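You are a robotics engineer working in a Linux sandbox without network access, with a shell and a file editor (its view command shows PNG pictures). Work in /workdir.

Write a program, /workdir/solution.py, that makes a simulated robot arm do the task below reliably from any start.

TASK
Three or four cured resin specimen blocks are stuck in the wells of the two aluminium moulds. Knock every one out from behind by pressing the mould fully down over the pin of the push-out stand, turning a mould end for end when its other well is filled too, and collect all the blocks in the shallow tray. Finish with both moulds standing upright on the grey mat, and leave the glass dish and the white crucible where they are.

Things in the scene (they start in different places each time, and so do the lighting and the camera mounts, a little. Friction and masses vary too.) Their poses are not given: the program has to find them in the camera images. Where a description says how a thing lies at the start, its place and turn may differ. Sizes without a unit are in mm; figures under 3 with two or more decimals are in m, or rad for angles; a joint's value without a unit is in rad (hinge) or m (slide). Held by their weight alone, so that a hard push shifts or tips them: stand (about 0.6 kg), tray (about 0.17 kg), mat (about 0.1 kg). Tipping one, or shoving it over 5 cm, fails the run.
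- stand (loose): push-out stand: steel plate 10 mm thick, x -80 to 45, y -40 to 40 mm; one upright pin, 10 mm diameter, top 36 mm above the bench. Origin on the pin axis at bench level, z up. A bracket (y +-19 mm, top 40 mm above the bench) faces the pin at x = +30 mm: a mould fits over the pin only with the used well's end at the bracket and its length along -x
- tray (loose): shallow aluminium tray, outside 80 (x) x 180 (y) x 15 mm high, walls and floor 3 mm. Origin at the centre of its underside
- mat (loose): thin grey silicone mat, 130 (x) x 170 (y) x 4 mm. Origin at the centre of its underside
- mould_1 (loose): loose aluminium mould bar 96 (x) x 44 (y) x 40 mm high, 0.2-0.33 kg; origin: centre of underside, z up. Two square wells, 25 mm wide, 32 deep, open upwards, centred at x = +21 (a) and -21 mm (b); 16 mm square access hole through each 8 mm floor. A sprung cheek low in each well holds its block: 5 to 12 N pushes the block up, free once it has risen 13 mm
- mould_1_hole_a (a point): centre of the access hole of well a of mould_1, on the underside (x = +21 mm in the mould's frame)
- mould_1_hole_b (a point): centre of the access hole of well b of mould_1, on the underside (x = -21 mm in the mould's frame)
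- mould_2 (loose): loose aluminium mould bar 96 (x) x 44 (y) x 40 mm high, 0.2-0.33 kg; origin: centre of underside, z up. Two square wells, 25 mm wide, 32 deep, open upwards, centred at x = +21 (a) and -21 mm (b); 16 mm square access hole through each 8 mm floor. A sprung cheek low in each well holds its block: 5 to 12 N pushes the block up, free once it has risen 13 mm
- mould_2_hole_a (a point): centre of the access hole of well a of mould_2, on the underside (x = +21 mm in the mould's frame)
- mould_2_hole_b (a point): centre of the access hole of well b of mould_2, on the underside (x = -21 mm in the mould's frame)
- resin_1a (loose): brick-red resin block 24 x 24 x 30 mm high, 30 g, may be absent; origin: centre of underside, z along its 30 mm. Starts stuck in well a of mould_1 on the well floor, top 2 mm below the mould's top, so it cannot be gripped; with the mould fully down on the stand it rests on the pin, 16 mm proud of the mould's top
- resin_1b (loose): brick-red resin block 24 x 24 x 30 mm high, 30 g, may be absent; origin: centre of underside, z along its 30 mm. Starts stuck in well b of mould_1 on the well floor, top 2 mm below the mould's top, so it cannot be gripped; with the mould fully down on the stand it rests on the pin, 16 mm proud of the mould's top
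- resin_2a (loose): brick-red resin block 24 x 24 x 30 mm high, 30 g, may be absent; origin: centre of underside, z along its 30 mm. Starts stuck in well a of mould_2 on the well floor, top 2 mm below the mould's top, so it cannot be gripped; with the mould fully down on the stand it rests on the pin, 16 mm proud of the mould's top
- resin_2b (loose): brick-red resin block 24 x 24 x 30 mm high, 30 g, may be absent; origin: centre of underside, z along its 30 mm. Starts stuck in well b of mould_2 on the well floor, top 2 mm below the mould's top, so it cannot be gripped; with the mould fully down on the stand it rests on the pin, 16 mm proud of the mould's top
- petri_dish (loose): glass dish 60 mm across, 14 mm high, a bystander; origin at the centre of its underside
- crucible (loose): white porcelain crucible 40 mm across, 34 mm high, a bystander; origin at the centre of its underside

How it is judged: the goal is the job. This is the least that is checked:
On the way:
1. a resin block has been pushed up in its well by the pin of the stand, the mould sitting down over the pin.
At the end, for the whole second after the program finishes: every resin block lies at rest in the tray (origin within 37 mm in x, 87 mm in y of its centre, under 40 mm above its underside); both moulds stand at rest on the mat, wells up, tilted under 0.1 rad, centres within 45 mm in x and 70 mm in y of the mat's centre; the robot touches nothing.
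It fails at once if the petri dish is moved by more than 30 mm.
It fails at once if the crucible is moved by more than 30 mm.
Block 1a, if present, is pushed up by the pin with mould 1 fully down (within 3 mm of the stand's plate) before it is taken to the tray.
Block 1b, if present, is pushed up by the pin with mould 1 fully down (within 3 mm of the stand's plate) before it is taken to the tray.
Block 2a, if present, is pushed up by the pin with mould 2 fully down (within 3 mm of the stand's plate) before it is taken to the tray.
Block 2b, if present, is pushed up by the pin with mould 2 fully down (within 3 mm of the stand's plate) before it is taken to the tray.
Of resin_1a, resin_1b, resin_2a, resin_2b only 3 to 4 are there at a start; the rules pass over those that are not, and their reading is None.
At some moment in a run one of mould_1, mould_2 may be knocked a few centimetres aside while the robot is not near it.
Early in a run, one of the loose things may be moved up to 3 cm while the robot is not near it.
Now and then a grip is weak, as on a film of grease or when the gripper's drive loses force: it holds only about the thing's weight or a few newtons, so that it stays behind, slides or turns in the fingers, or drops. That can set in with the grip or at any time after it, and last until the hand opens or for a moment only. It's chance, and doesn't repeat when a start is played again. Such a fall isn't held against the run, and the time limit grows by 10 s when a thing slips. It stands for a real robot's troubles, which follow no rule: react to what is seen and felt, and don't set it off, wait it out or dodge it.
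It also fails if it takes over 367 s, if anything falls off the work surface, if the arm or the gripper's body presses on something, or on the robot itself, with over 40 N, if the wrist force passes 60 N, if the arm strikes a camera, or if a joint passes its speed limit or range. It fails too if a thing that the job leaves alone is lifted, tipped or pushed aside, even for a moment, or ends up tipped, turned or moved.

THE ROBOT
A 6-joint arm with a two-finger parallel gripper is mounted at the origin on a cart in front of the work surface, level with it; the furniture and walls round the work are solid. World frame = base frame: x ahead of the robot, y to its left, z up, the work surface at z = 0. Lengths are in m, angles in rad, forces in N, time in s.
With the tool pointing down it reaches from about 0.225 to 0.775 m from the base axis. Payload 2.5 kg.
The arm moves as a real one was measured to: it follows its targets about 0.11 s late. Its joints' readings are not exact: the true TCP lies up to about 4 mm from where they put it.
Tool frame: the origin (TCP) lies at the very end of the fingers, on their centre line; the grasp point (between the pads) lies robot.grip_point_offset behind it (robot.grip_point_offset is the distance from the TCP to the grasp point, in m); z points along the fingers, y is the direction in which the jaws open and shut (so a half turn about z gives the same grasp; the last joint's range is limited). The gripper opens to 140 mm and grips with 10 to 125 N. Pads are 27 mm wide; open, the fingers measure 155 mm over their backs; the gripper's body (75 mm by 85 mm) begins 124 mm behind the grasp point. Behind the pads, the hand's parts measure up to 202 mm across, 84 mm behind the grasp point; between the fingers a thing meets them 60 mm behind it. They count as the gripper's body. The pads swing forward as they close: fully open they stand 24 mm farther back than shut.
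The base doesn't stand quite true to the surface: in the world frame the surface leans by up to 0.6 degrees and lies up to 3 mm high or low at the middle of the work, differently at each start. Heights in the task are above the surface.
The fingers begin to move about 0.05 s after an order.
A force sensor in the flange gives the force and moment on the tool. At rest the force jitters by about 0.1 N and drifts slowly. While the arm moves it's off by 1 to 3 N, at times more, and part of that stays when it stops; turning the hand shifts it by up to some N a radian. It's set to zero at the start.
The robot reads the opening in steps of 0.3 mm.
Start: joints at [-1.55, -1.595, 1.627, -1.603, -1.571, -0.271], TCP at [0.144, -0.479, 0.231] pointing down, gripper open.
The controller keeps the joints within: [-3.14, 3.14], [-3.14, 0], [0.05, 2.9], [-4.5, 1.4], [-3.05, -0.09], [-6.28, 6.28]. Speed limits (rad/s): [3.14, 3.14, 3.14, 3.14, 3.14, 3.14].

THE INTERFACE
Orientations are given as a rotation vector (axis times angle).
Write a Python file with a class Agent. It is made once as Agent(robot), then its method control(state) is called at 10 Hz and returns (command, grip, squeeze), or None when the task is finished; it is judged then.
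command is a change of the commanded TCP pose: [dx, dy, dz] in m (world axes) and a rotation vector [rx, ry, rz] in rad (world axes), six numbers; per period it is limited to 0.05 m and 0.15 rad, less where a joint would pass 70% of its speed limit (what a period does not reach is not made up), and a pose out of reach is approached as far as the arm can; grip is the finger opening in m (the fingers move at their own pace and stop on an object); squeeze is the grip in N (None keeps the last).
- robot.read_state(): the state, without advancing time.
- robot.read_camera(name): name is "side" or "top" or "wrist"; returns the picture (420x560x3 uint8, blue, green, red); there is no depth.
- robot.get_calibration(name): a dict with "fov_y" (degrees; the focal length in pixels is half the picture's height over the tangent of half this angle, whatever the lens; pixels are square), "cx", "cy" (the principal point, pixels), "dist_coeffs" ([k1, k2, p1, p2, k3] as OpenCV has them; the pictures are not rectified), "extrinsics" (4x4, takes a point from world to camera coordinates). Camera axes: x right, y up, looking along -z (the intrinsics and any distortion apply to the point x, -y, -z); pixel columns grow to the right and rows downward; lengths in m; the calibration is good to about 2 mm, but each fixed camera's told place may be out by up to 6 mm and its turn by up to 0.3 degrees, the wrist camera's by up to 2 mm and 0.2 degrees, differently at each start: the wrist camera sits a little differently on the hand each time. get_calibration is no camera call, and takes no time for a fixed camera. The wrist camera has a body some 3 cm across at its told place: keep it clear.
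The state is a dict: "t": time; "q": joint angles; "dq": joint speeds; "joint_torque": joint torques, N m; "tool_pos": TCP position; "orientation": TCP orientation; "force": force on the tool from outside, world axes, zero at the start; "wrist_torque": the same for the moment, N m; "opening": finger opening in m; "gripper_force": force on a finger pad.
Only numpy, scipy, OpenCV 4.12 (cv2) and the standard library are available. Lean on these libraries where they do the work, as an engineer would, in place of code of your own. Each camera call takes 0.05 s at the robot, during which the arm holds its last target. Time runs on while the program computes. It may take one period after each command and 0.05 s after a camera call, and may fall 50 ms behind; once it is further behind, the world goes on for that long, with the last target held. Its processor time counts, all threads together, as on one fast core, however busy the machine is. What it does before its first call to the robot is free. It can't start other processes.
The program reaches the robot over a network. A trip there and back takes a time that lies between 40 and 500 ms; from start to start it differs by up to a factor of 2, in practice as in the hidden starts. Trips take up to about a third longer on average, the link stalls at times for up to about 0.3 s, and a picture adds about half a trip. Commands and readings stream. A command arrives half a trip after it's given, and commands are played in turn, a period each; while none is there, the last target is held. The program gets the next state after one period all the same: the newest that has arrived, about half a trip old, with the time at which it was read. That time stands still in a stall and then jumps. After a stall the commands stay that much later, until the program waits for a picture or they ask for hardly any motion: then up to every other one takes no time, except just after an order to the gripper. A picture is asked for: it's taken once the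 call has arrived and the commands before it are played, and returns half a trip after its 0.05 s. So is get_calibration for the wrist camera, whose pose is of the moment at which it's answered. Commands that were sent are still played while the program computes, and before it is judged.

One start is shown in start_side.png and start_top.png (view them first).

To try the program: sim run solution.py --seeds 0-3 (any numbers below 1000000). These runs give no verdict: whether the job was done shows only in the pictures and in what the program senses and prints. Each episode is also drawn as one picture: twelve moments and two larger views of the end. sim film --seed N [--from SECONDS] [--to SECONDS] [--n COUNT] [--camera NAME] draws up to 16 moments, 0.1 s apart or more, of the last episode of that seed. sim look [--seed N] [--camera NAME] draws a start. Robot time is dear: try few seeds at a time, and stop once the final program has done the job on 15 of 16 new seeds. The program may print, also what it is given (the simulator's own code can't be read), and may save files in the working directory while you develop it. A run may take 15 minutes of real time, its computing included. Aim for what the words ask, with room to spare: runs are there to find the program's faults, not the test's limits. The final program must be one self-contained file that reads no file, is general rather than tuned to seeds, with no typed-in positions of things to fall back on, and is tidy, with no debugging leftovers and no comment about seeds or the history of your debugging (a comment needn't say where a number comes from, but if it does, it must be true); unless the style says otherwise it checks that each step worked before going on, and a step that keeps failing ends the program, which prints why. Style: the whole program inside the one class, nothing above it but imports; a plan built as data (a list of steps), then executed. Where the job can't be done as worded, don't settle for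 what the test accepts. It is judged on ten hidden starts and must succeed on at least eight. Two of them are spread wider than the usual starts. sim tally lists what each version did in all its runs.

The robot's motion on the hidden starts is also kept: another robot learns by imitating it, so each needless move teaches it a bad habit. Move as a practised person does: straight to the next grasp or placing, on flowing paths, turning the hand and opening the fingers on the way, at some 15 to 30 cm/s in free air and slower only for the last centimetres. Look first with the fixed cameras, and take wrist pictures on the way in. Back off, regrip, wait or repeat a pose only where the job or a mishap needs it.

View /workdir/start_side.png

View /workdir/start_top.png

```bash
cd /workdir; ls -la; sim --help; sim run --help; sim look --help; sim film --help; nproc; python3 -V
```

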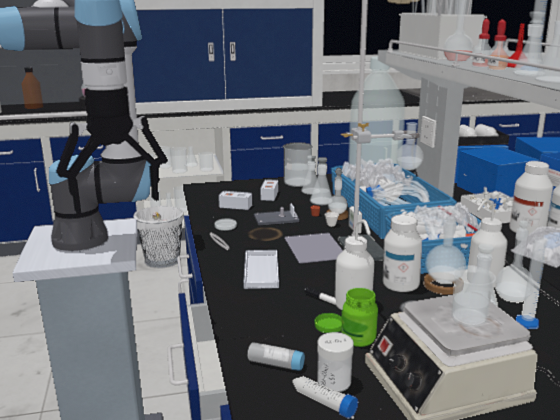

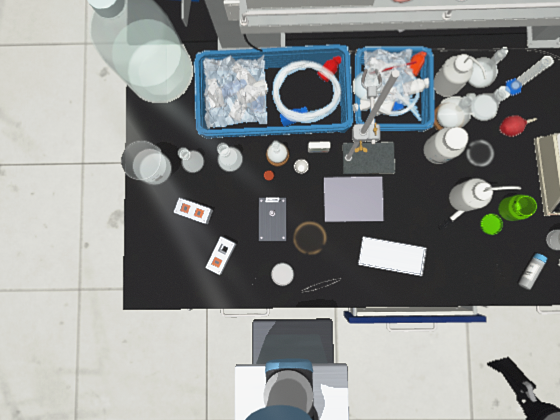

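```text
total 636
drwxr-xr-x  3 agent agent   4096 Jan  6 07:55 .
drwxr-xr-x 23 root  root    4096 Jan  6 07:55 ..
drwxr-xr-x  2 agent agent   4096 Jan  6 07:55 pics
-rw-r--r--  1 agent agent 327178 Jan  1  1970 start_side.png
-rw-r--r--  1 agent agent 309696 Jan  1  1970 start_top.png
usage: sim [-h] {run,look,film,tally} ...

positional arguments:
  {run,look,film,tally}

options:
  -h, --help            show this help message and exit
usage: sim run [-h] [--seeds SEEDS] [--film] program

positional arguments:
  program

options:
  -h, --help     show this help message and exit
  --seeds SEEDS
  --film
usage: sim look [-h] [--seed SEED] [--camera CAMERA]

options:
  -h, --help       show this help message and exit
  --seed SEED
  --camera CAMERA
usage: sim film [-h] [--seed SEED] [--from START] [--to STOP] [--n N]
                [--camera CAMERA]

options:
  -h, --help       show this help message and exit
  --seed SEED
  --from START
  --to STOP
  --n N
  --camera CAMERA
4
Python 3.13.15
```

```bash
cd /workdir; for s in 0 1 2 3 4 5 6 7; do sim look --seed $s --camera top; done; sim look --seed 0 --camera wrist; sim look --seed 0; ls pics; sim tally; python3 -c "import cv2,scipy,numpy;print(cv2.__version__,scipy.__version__,numpy.__version__)"; pip list 2>/dev/null
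```

```text
picture: /workdir/pics/look_1.png
picture: /workdir/pics/look_2.png
picture: /workdir/pics/look_3.png
picture: /workdir/pics/look_4.png
picture: /workdir/pics/look_5.png
picture: /workdir/pics/look_6.png
picture: /workdir/pics/look_7.png
picture: /workdir/pics/look_8.png
picture: /workdir/pics/look_9.png
picture: /workdir/pics/look_10.png
look_1.png
look_10.png
look_2.png
look_3.png
look_4.png
look_5.png
look_6.png
look_7.png
look_8.png
look_9.png
no runs yet
4.12.0 1.16.1 2.3.5
```

```bash
cd /workdir; python3 -c "
import cv2,numpy as np
ims=[cv2.imread(f'pics/look_{i}.png') for i in range(1,11)]
print([i.shape for i in ims])
cv2.imwrite('m.png',np.vstack([np.hstack(ims[i:i+3]) for i in (0,3,6)]))
"
```

View /workdir/m.png

```text
[(420, 560, 3), (420, 560, 3), (420, 560, 3), (420, 560, 3), (420, 560, 3), (420, 560, 3), (420, 560, 3), (420, 560, 3), (420, 560, 3), (420, 560, 3)]
```

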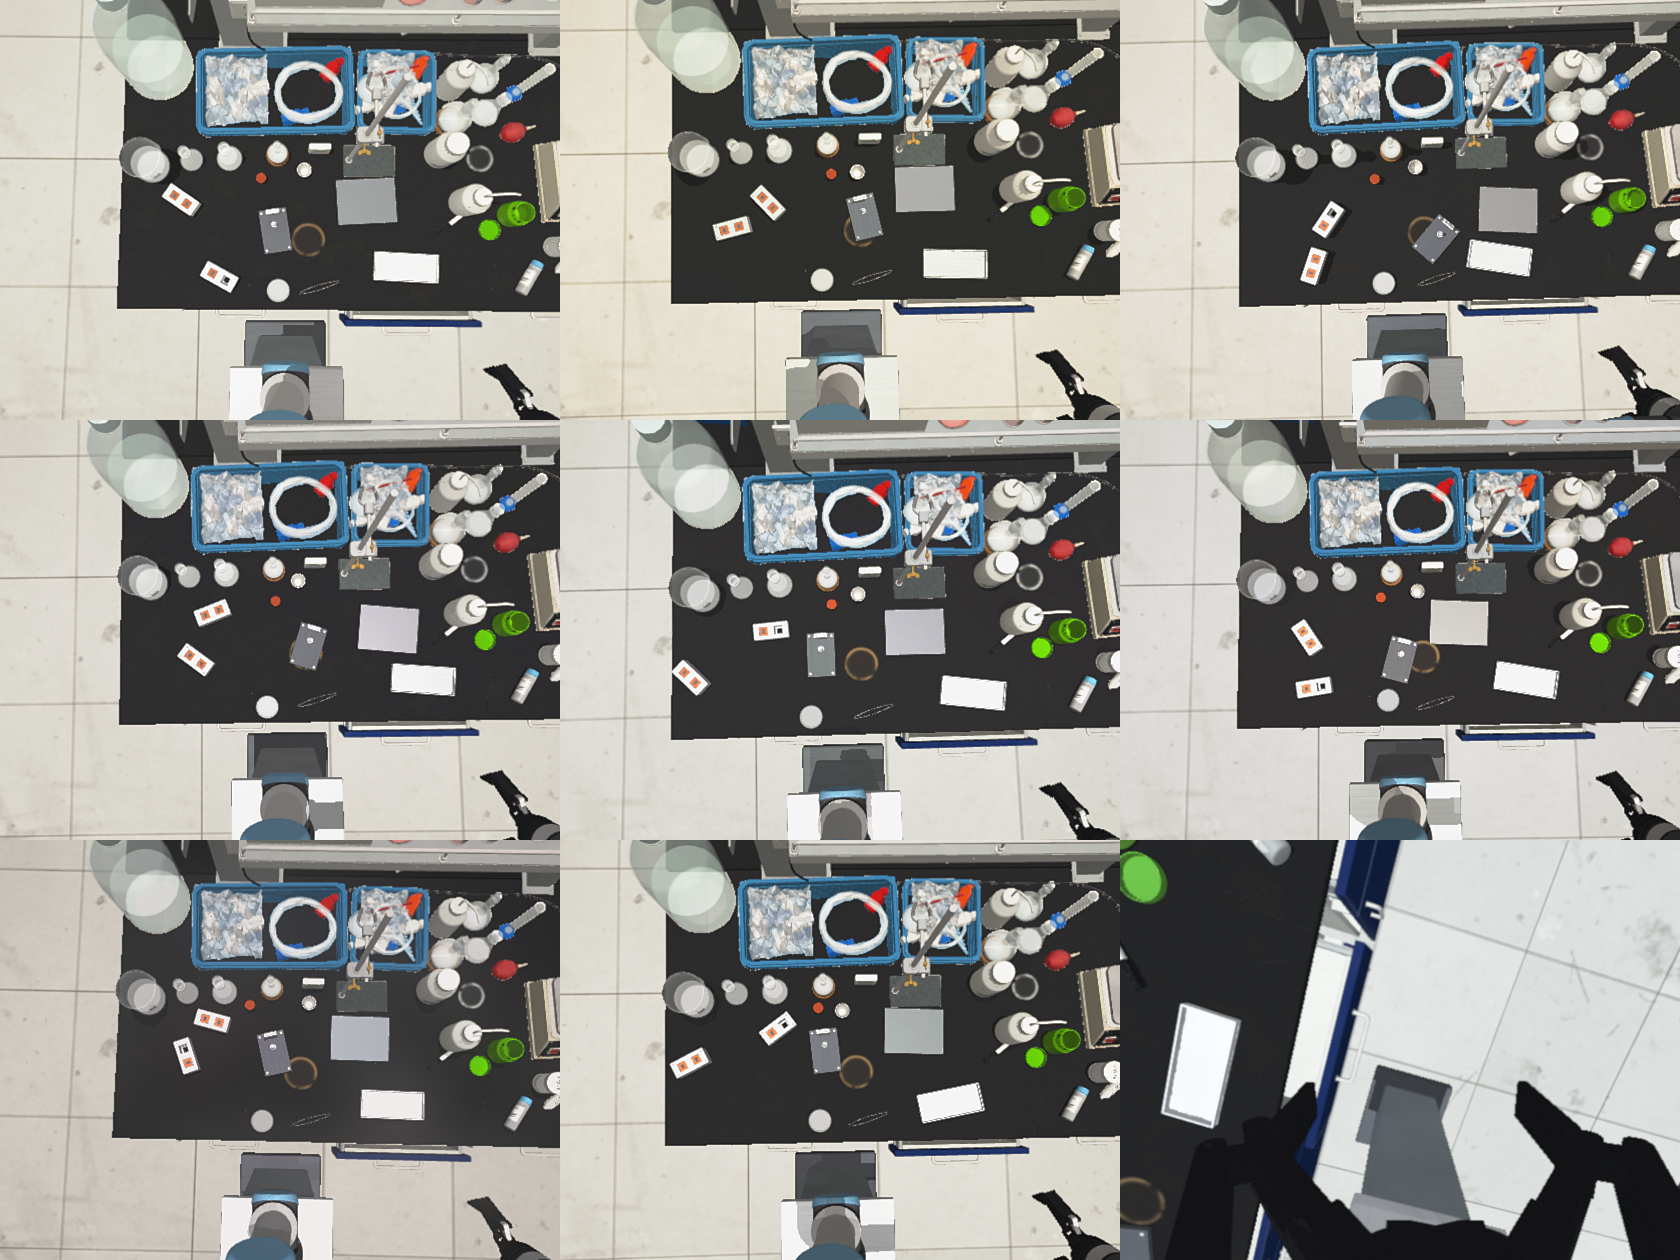

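```bash
cd /workdir; mkdir -p dev; cat > dev/p0.py <<'E'
import numpy as np, cv2, pickle, time
class Agent:
    def __init__(s, robot):
        s.r=robot; s.n=0
        np.set_printoptions(precision=4,suppress=True,linewidth=150)
        print([a for a in dir(robot) if not a.startswith('_')], robot.grip_point_offset)
        print(robot.read_state())
        for c in ('top','side','wrist'):
            print(c, robot.get_calibration(c), robot.read_state()['t'])
            im=robot.read_camera(c); print(robot.read_state()['t'])
            pickle.dump((im,robot.get_calibration(c),robot.read_state()),open(f'/workdir/dev/p0_{c}.pkl','wb'))
    def control(s, st):
        s.n+=1
        print(s.n, round(st['t'],3), st['tool_pos'], st['opening'], st['force'], st['gripper_force'])
        if s.n>30: return None
        return ([0.01 if 3<=s.n<10 else 0,0,0,0,0,0], 0.14 if s.n<3 else 0.0, 40)
E
sim run dev/p0.py --seeds 0
```

```text
seed 0: ran (5.32 s)
  peaks (forces smoothed over 0.04 s; joint_speed as a share of its limit): {'wrist_N': 1.01, 'joint_speed': 0.06}
  printed:
    ['IKError', 'get_calibration', 'grip_point_offset', 'read_camera', 'read_state'] 0.0188
    {'t': 0.0, 'q': array([-1.5503, -1.5945,  1.6272, -1.6035, -1.5708, -0.2713]), 'dq': array([ 0.0001, -0.0003, -0.0005, -0.0002, -0.0008, -0.0001]), 'joint_torque': array([ -0.0799, -22.1038, -23.7396,  -2.6686,  -0.0014,   0.0026]), 'tool_pos': array([ 0.1438, -0.4789,  0.2312]), 'orientation': array([ 2.5208, -1.8749, -0.    ]), 'force': array([0., 0., 0.]), 'wrist_torque': array([-0.    , -0.0007,  0.0004]), 'gripper_force': 0.0, 'opening': 0.140007}
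    top {'fov_y': 48.3782896803066, 'cx': 283.54994636505353, 'cy': 209.38595927444598, 'dist_coeffs': array([0.0122, 0.    , 0.    , 0.    , 0.    ]), 'extrinsics': array([[ 0.0027, -1.    , -0.0038,  0.0093],
           [ 0.996 ,  0.0023,  0.0892, -0.5979],
           [-0.0892, -0.0041,  0.996 , -1.3046],
           [ 0.    ,  0.    ,  0.    ,  1.    ]])} 0.0
    0.1667
    side {'fov_y': 40.0968276521369, 'cx': 288.3388070503322, 'cy': 215.21936586975195, 'dist_coeffs': array([-0.0424,  0.    ,  0.    ,  0.    ,  0.    ]), 'extrinsics': array([[ 0.9724, -0.2321, -0.0235, -0.5648],
           [ 0.1008,  0.3272,  0.9396, -0.0966],
           [-0.2104, -0.916 ,  0.3415, -1.5738],
           [ 0.    ,  0.    ,  0.    ,  1.    ]])} 0.1667
    0.3833
    wrist {'fov_y': 69.27029239968135, 'cx': 280.97254733229505, 'cy': 212.1002404804421, 'dist_coeffs': array([0.0061, 0.    , 0.    , 0.    , 0.    ]), 'extrinsics': array([[-0.9577, -0.2879, -0.0013,  0.0101],
           [ 0.2789, -0.9266, -0.2522, -0.4512],
           [ 0.0714, -0.2419,  0.9677, -0.5871],
           [ 0.    ,  0.    ,  0.    ,  1.    ]])} 0.5083
    0.7167
    1 0.875 [ 0.1438 -0.4789  0.2312] 0.140007 [0.1021 0.2298 0.0874] 0.0
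    2 0.967 [ 0.1438 -0.4789  0.2312] 0.140007 [-0.0692 -0.332   0.1231] 0.0
    3 1.075 [ 0.1438 -0.4789  0.2312] 0.140007 [-0.2418 -0.0912  0.0178] 0.0
    4 1.158 [ 0.1438 -0.4789  0.2312] 0.140007 [-0.0304 -0.3332 -0.1661] 0.0
    5 1.275 [ 0.1447 -0.4789  0.2312] 0.135939 [-1.4356 -0.2998  0.1959] 0.0
    6 1.367 [ 0.1507 -0.4789  0.2312] 0.113565 [-1.262   1.4634 -0.8053] 0.0
    7 1.467 [ 0.1597 -0.4789  0.2312] 0.088479 [-0.2996  0.1719 -0.4579] 0.0
    8 1.583 [ 0.1709 -0.4789  0.2312] 0.059325 [-0.3679  0.8995 -0.0543] 0.0
    9 1.675 [ 0.1796 -0.4789  0.2312] 0.036273 [-0.8885  0.3523 -0.558 ] 0.0
    10 1.775 [ 0.1895 -0.4789  0.2312] 0.011526 [-0.5255  1.1748 -0.7475] 0.0
    11 1.875 [ 0.1995 -0.4789  0.2312] 0.0 [-0.3989  0.4396 -0.5058] 0.0
    12 1.975 [ 0.2092 -0.4789  0.2312] 0.0 [ 1.1039  0.0979 -0.2722] 0.0
    13 2.075 [ 0.2132 -0.4788  0.2312] 0.0 [-0.1083  0.3452 -1.0286] 0.0
    14 2.175 [ 0.2138 -0.4788  0.2312] 0.0 [-0.8186  0.4979 -1.1592] 0.0
    15 2.275 [ 0.2138 -0.4789  0.2312] 0.0 [-0.8572  0.9227 -1.0938] 0.0
    16 2.367 [ 0.2138 -0.4789  0.2312] 0.0 [-1.0876  0.818  -1.2821] 0.0
    17 2.475 [ 0.2138 -0.4789  0.2312] 0.0 [-0.8104  0.4452 -1.4252] 0.0
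    18 2.575 [ 0.2138 -0.4789  0.2312] 0.0 [-0.6661  0.5054 -1.1438] 0.0
    19 2.675 [ 0.2138 -0.4789  0.2312] 0.0 [-0.7821  0.7081 -1.1993] 0.0
    20 2.775 [ 0.2138 -0.4789  0.2312] 0.0 [-0.7536  0.2849 -1.3907] 0.0
    21 2.875 [ 0.2138 -0.4789  0.2312] 0.0 [-0.7298  0.5217 -1.4152] 0.0
    22 2.975 [ 0.2138 -0.4789  0.2312] 0.0 [-1.0061  0.3434 -1.109 ] 0.0
    23 3.075 [ 0.2138 -0.4789  0.2312] 0.0 [-0.7392  0.4577 -1.246 ] 0.0
    24 3.175 [ 0.2138 -0.4789  0.2312] 0.0 [-0.8601  0.5784 -1.2911] 0.0
    25 3.275 [ 0.2138 -0.4789  0.2312] 0.0 [-0.7836  0.7974 -1.4158] 0.0
    26 3.375 [ 0.2138 -0.4789  0.2312] 0.0 [-0.8573  0.4578 -1.1734] 0.0
    27 3.475 [ 0.2138 -0.4789  0.2312] 0.0 [-0.5574  0.5148 -1.0438] 0.0
    28 3.575 [ 0.2138 -0.4789  0.2312] 0.0 [-0.8458  0.5593 -1.2677] 0.0
    29 3.675 [ 0.2138 -0.4789  0.2312] 0.0 [-0.664   0.8779 -1.2979] 0.0
    30 3.783 [ 0.2138 -0.4789  0.2312] 0.0 [-0.813   0.1775 -1.3031] 0.0
    31 3.875 [ 0.2138 -0.4789  0.2312] 0.0 [-0.6514  0.3692 -1.2796] 0.0
seed 0 drawn, picture: /workdir/pics/film_1_0.png
1 run
```

```bash
cd /workdir; cat > dev/a.py <<'E'
import pickle,numpy as np,cv2
from scipy.spatial.transform import Rotation as R
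np.set_printoptions(precision=4,suppress=True,linewidth=150)
im,c,st=pickle.load(open('dev/p0_wrist.pkl','rb'))
T=np.eye(4);T[:3,:3]=R.from_rotvec(st['orientation']).as_matrix();T[:3,3]=st['tool_pos']
print(T); print(np.linalg.inv(T)@np.linalg.inv(c['extrinsics']))
for n in('top','side'):
    im,c,st=pickle.load(open(f'dev/p0_{n}.pkl','rb'));print(np.linalg.inv(c['extrinsics']))
im,c,st=pickle.load(open(f'dev/p0_top.pkl','rb'))
f=210/np.tan(np.radians(c['fov_y']/2));K=np.array([[f,0,c['cx']],[0,f,c['cy']],[0,0,1]])
E=np.diag([1,-1,-1,1])@c['extrinsics']
xs=np.arange(0.85,0.15,-0.001);ys=np.arange(0.6,-0.65,-0.001)
X,Y=np.meshgrid(xs,ys,indexing='ij');P=np.stack([X,Y,0*X],-1).reshape(-1,3)
uv=cv2.projectPoints(P,cv2.Rodrigues(E[:3,:3])[0],E[:3,3],K,c['dist_coeffs'])[0].reshape(X.shape+(2,)).astype('f')
o=cv2.remap(im,uv,None,cv2.INTER_CUBIC)
for i in range(7):cv2.putText(o,f'{0.8-.1*i:.1f}',(0,50+100*i),0,.5,(0,0,255));cv2.line(o,(0,50+100*i),(40,50+100*i),(0,0,255))
for i in range(13):cv2.putText(o,f'{0.6-.1*i:.1f}',(100*i,680),0,.5,(0,0,255));cv2.line(o,(100*i,660),(100*i,700),(0,0,255))
cv2.imwrite('m.png',o)
E
python3 dev/a.py
```

View /workdir/m.png

View /workdir/pics/film_1_0.png

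```text
[[ 0.2877 -0.9577 -0.      0.1438]
 [-0.9577 -0.2877 -0.     -0.4789]
 [ 0.      0.     -1.      0.2312]
 [ 0.      0.      0.      1.    ]]
[[ 0.0002  0.9677  0.2522  0.0847]
 [ 1.     -0.0005  0.0012 -0.0096]
 [ 0.0013  0.2522 -0.9677 -0.2231]
 [ 0.      0.      0.      1.    ]]
[[ 0.0027  0.996  -0.0892  0.4791]
 [-1.      0.0023 -0.0041  0.0054]
 [-0.0038  0.0892  0.996   1.3528]
 [ 0.      0.      0.      1.    ]]
[[ 0.9724  0.1008 -0.2104  0.2279]
 [-0.2321  0.3272 -0.916  -1.5411]
 [-0.0235  0.9396  0.3415  0.615 ]
 [ 0.      0.      0.      1.    ]]
```

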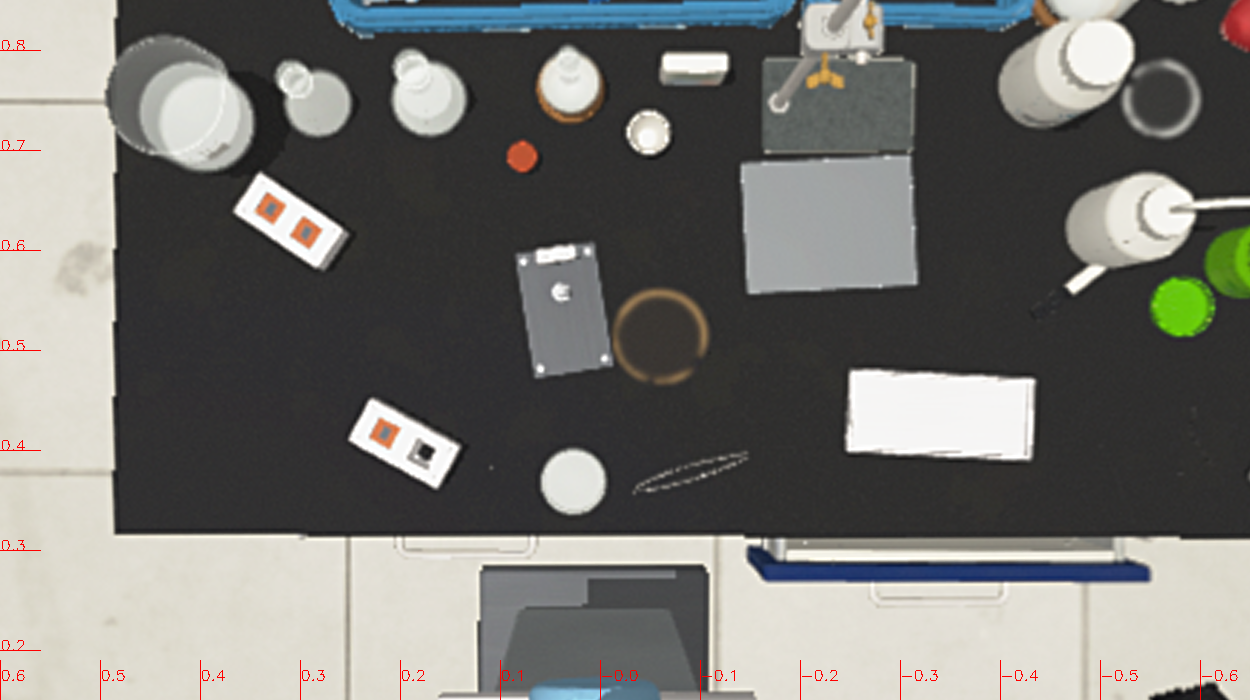

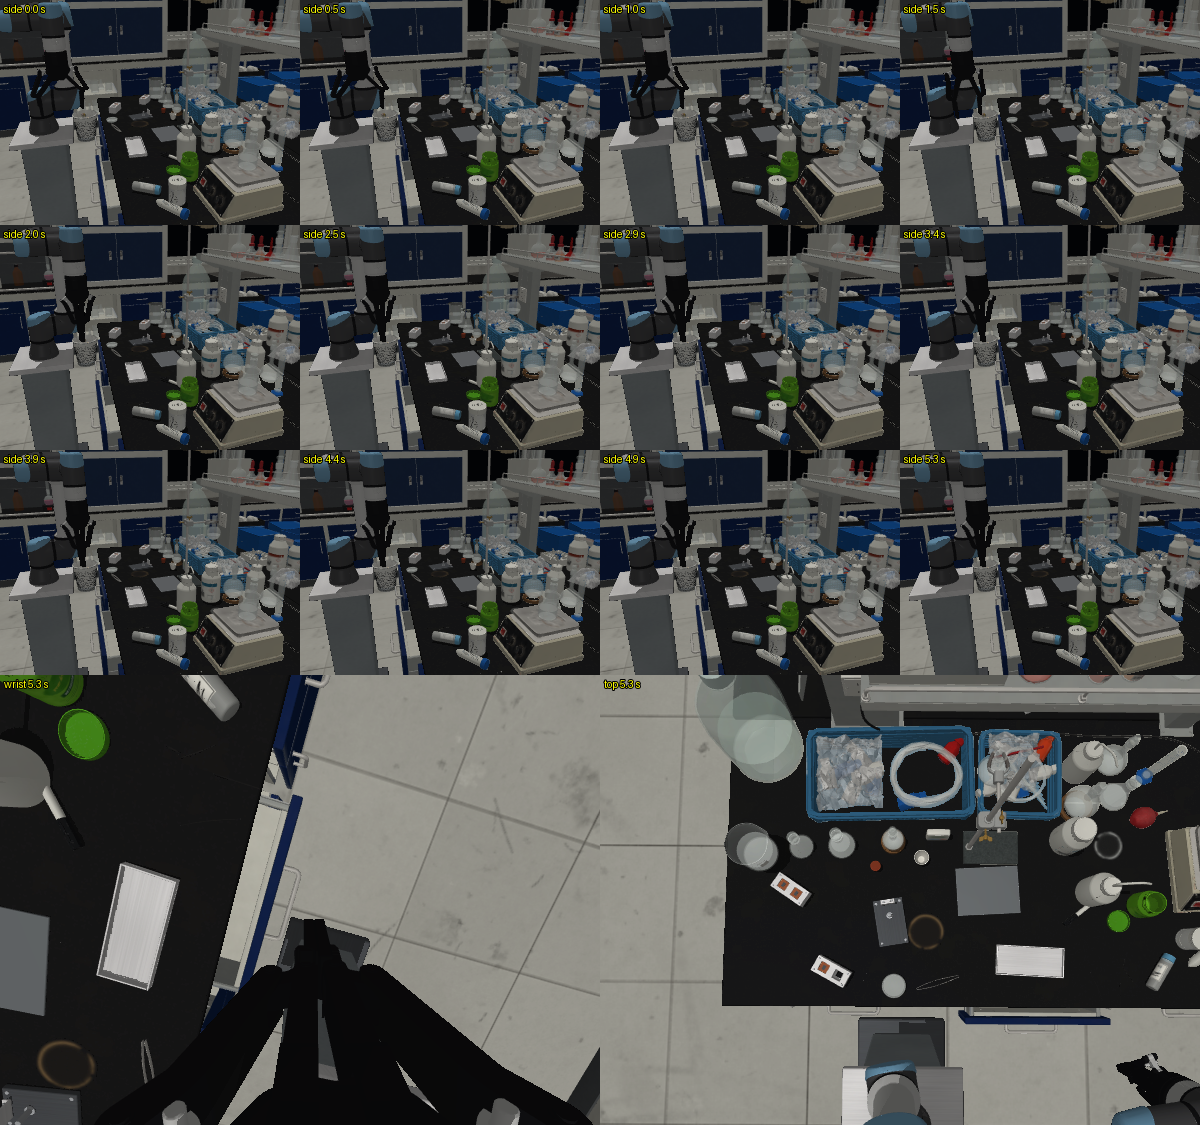

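```bash
cd /workdir; cat > dev/base.py <<'E'
import numpy as np, cv2, pickle
from scipy.spatial.transform import Rotation as R
np.set_printoptions(precision=4,suppress=True,linewidth=170)
class Agent:
    def __init__(s, robot):
        s.r=robot; st=robot.read_state(); s.st=st
        s.p=st['tool_pos'].copy(); M=R.from_rotvec(st['orientation']).as_matrix(); s.yaw=np.arctan2(M[1,0],M[0,0])
        s.g=0.14; s.sq=40; s.gen=s.main(); s.k=0; s.log=False
    def control(s, st):
        s.st=st
        if s.log: print(round(st['t'],2), s.p[2].round(4), st['tool_pos'], round(st['opening'],4), st['force'].round(1), st['wrist_torque'].round(2), round(st['gripper_force'],1))
        return next(s.gen,None)
    def go(s,p,yaw=None,v=0.25):
        p=np.array(p,float); yaw=s.yaw if yaw is None else yaw
        p0,y0=s.p.copy(),s.yaw
        n=int(np.ceil(10*max(1.5*np.linalg.norm(p-p0)/v,1.5*abs(yaw-y0)/1.3,0.3)))
        for i in range(1,n+1):
            u=i/n;u=u*u*(3-2*u); q=p0+(p-p0)*u; y=y0+(yaw-y0)*u
            c=[*(q-s.p),0,0,y-s.yaw]; s.p,s.yaw=q,y
            yield c,s.g,s.sq
    def wait(s,n):
        for i in range(n): yield [0]*6,s.g,s.sq
    def snap(s,name,cams=('wrist',)):
        yield from s.wait(2)
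        for cam in cams:
            im=s.r.read_camera(cam); st=s.r.read_state(); c=s.r.get_calibration(cam)
            pickle.dump((im,c,st),open(f'/workdir/dev/{name}_{cam}.pkl','wb')); cv2.imwrite(f'/workdir/dev/{name}_{cam}.png',im)
            if cam=='wrist':
                st2=s.r.read_state()
                T=np.eye(4);T[:3,:3]=R.from_rotvec(st2['orientation']).as_matrix();T[:3,3]=st2['tool_pos']
                H=np.linalg.inv(T)@np.linalg.inv(c['extrinsics'])
                print(name,st['t'],s.p,st['tool_pos'],st2['tool_pos'],st['q'],'HE',H[:3,3],R.from_matrix(H[:3,:3]).as_rotvec(),st['force'])
E
cat dev/base.py > dev/p1.py; cat >> dev/p1.py <<'E'
    def main(s):
        s.g=0.07
        yield from s.go([0.40,-0.3,0.2],0)
        yield from s.go([0.436,-0.34,0.08],0); yield from s.snap('tray')
        yield from s.go([0.53,0.036,0.10],0.17); yield from s.snap('standA',('wrist','top','side'))
        yield from s.go([0.53,0.036,0.10],0.17-np.pi); yield from s.snap('standB')
        yield from s.go([0.60,-0.22,0.10],-np.pi); yield from s.snap('mat',('wrist','top','side'))
        yield from s.go([0.41,0.19,0.09],-np.pi+1.05); yield from s.snap('m1')
        yield from s.go([0.41,0.19,0.012]); yield from s.snap('m1low')
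        s.g=0.0; s.log=True
        yield from s.wait(8); yield from s.go([0.41,0.19,0.062]); s.log=False; yield from s.snap('m1held')
        yield from s.go([0.535,0.036,0.062],0.17-np.pi); yield from s.snap('heldB',('wrist','top','side'))
        yield from s.go([0.535,0.036,0.062],0.17); yield from s.snap('heldA')
E
sim run dev/p1.py --seeds 0
python3 -c "
import cv2,numpy as np
ims=[cv2.imread(f'dev/{n}_wrist.png') for n in 'tray standA standB mat m1 m1low m1held heldB heldA'.split()]
cv2.imwrite('m.png',np.vstack([np.hstack(ims[i:i+3]) for i in (0,3,6)]))
"
```

View /workdir/m.png

```text
seed 0: ran (27.76 s)
  peaks (forces smoothed over 0.04 s; joint_speed as a share of its limit): {'wrist_N': 7.12, 'joint_speed': 0.4}
  printed:
    tray 3.1083 [ 0.436 -0.34   0.08 ] [ 0.436 -0.34   0.08 ] [ 0.436 -0.34   0.08 ] [-0.9071 -1.388   1.8002 -1.9829 -1.5708 -0.9071] HE [ 0.0847 -0.0096 -0.2231] [2.0865 2.0858 0.2687] [-5.1968 -1.8874  0.0099]
    standA 6.0667 [0.53  0.036 0.1  ] [0.53  0.036 0.1  ] [0.53  0.036 0.1  ] [-0.1872 -1.4566  1.8256 -1.9398 -1.5708 -0.3572] HE [ 0.0847 -0.0097 -0.2231] [2.0865 2.0858 0.2687] [-6.1385 -3.5077 -0.1766]
    standB 10.8083 [0.53  0.036 0.1  ] [0.53  0.036 0.1  ] [0.53  0.036 0.1  ] [-0.1872 -1.4566  1.8255 -1.9397 -1.5708  2.7843] HE [ 0.0847 -0.0097 -0.2231] [2.0865 2.0858 0.2687] [ 3.7486 -6.729   0.143 ]
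    mat 12.9917 [ 0.6  -0.22  0.1 ] [ 0.6  -0.22  0.1 ] [ 0.6  -0.22  0.1 ] [-0.5627 -1.2086  1.5105 -1.8727 -1.5708  2.5789] HE [ 0.0847 -0.0097 -0.2231] [2.0865 2.0858 0.2687] [ 3.9734 -7.1141  0.2726]
    m1 16.8667 [0.41 0.19 0.09] [0.41 0.19 0.09] [0.41 0.19 0.09] [ 0.1329 -1.6398  2.0411 -1.9721 -1.5708  2.2245] HE [ 0.0847 -0.0097 -0.2231] [2.0865 2.0858 0.2687] [ 3.2167 -1.8499 -0.7788]
    m1low 17.925 [0.41  0.19  0.012] [0.41  0.19  0.012] [0.41  0.19  0.012] [ 0.1329 -1.5344  2.1672 -2.2035 -1.5708  2.2245] HE [ 0.0847 -0.0097 -0.2231] [2.0865 2.0858 0.2687] [ 2.7975 -1.2501  0.0866]
    18.16 0.012 [0.41  0.19  0.012] 0.0698 [ 2.9 -1.5  0.4] [-0.05 -0.09  0.02] 0.0
    18.27 0.012 [0.41  0.19  0.012] 0.0641 [ 2.9 -1.2 -0.1] [-0.06 -0.09  0.01] 0.0
    18.38 0.012 [0.4104 0.19   0.0123] 0.0427 [ 0.9 -0.1  2.8] [0.19 0.51 0.01] 40.3
    18.47 0.012 [0.4103 0.19   0.0123] 0.0427 [ 3.3 -2.2  4.4] [-0.12 -0.06  0.01] 40.5
    18.57 0.012 [0.4103 0.19   0.0123] 0.0427 [ 3.2 -2.   4.8] [-0.1  -0.07  0.02] 40.5
    18.67 0.012 [0.4103 0.19   0.0123] 0.0427 [ 2.9 -2.1  4.7] [-0.11 -0.07  0.02] 40.5
    18.77 0.012 [0.4103 0.19   0.0123] 0.0427 [ 3.  -2.1  4.6] [-0.11 -0.06  0.01] 40.5
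    18.87 0.012 [0.4103 0.19   0.0123] 0.0427 [ 3.4 -2.1  4.8] [-0.11 -0.07  0.01] 40.5
    18.97 0.0198 [0.4103 0.19   0.0123] 0.0427 [ 2.9 -1.8  4.7] [-0.12 -0.07  0.01] 40.5
    19.07 0.037 [0.41   0.19   0.0125] 0.0427 [ 2.4 -2.1 -4.1] [-0.05 -0.06  0.01] 39.8
    19.17 0.0542 [0.4095 0.1899 0.0177] 0.0427 [ 2.9 -1.8 -4.8] [-0.06 -0.06  0.01] 39.8
    19.27 0.062 [0.4097 0.1899 0.0312] 0.0427 [ 2.  -2.2 -4.4] [-0.07 -0.09  0.01] 39.8
    m1held 19.7083 [0.41  0.19  0.062] [0.4098 0.19   0.0618] [0.4098 0.19   0.0618] [ 0.1329 -1.6076  2.0904 -2.0532 -1.5708  2.2245] HE [ 0.0847 -0.0097 -0.2231] [2.0865 2.0858 0.2687] [ 3.6899 -1.3917 -2.4907]
    heldB 21.4833 [0.535 0.036 0.062] [0.5348 0.036  0.0617] [0.5348 0.036  0.0618] [-0.1854 -1.4071  1.8745 -2.0375 -1.5708  2.7861] HE [ 0.0847 -0.0097 -0.2231] [2.0865 2.0858 0.2687] [ 3.4655 -5.7959 -2.7005]
    heldA 26.2667 [0.535 0.036 0.062] [0.5348 0.036  0.0618] [0.5348 0.036  0.0618] [-0.1854 -1.4071  1.8745 -2.0375 -1.5708 -0.355 ] HE [ 0.0847 -0.0097 -0.2231] [2.0865 2.0858 0.2687] [-6.4871 -3.6321 -2.765 ]
seed 0 drawn, picture: /workdir/pics/film_2_0.png
1 run
```

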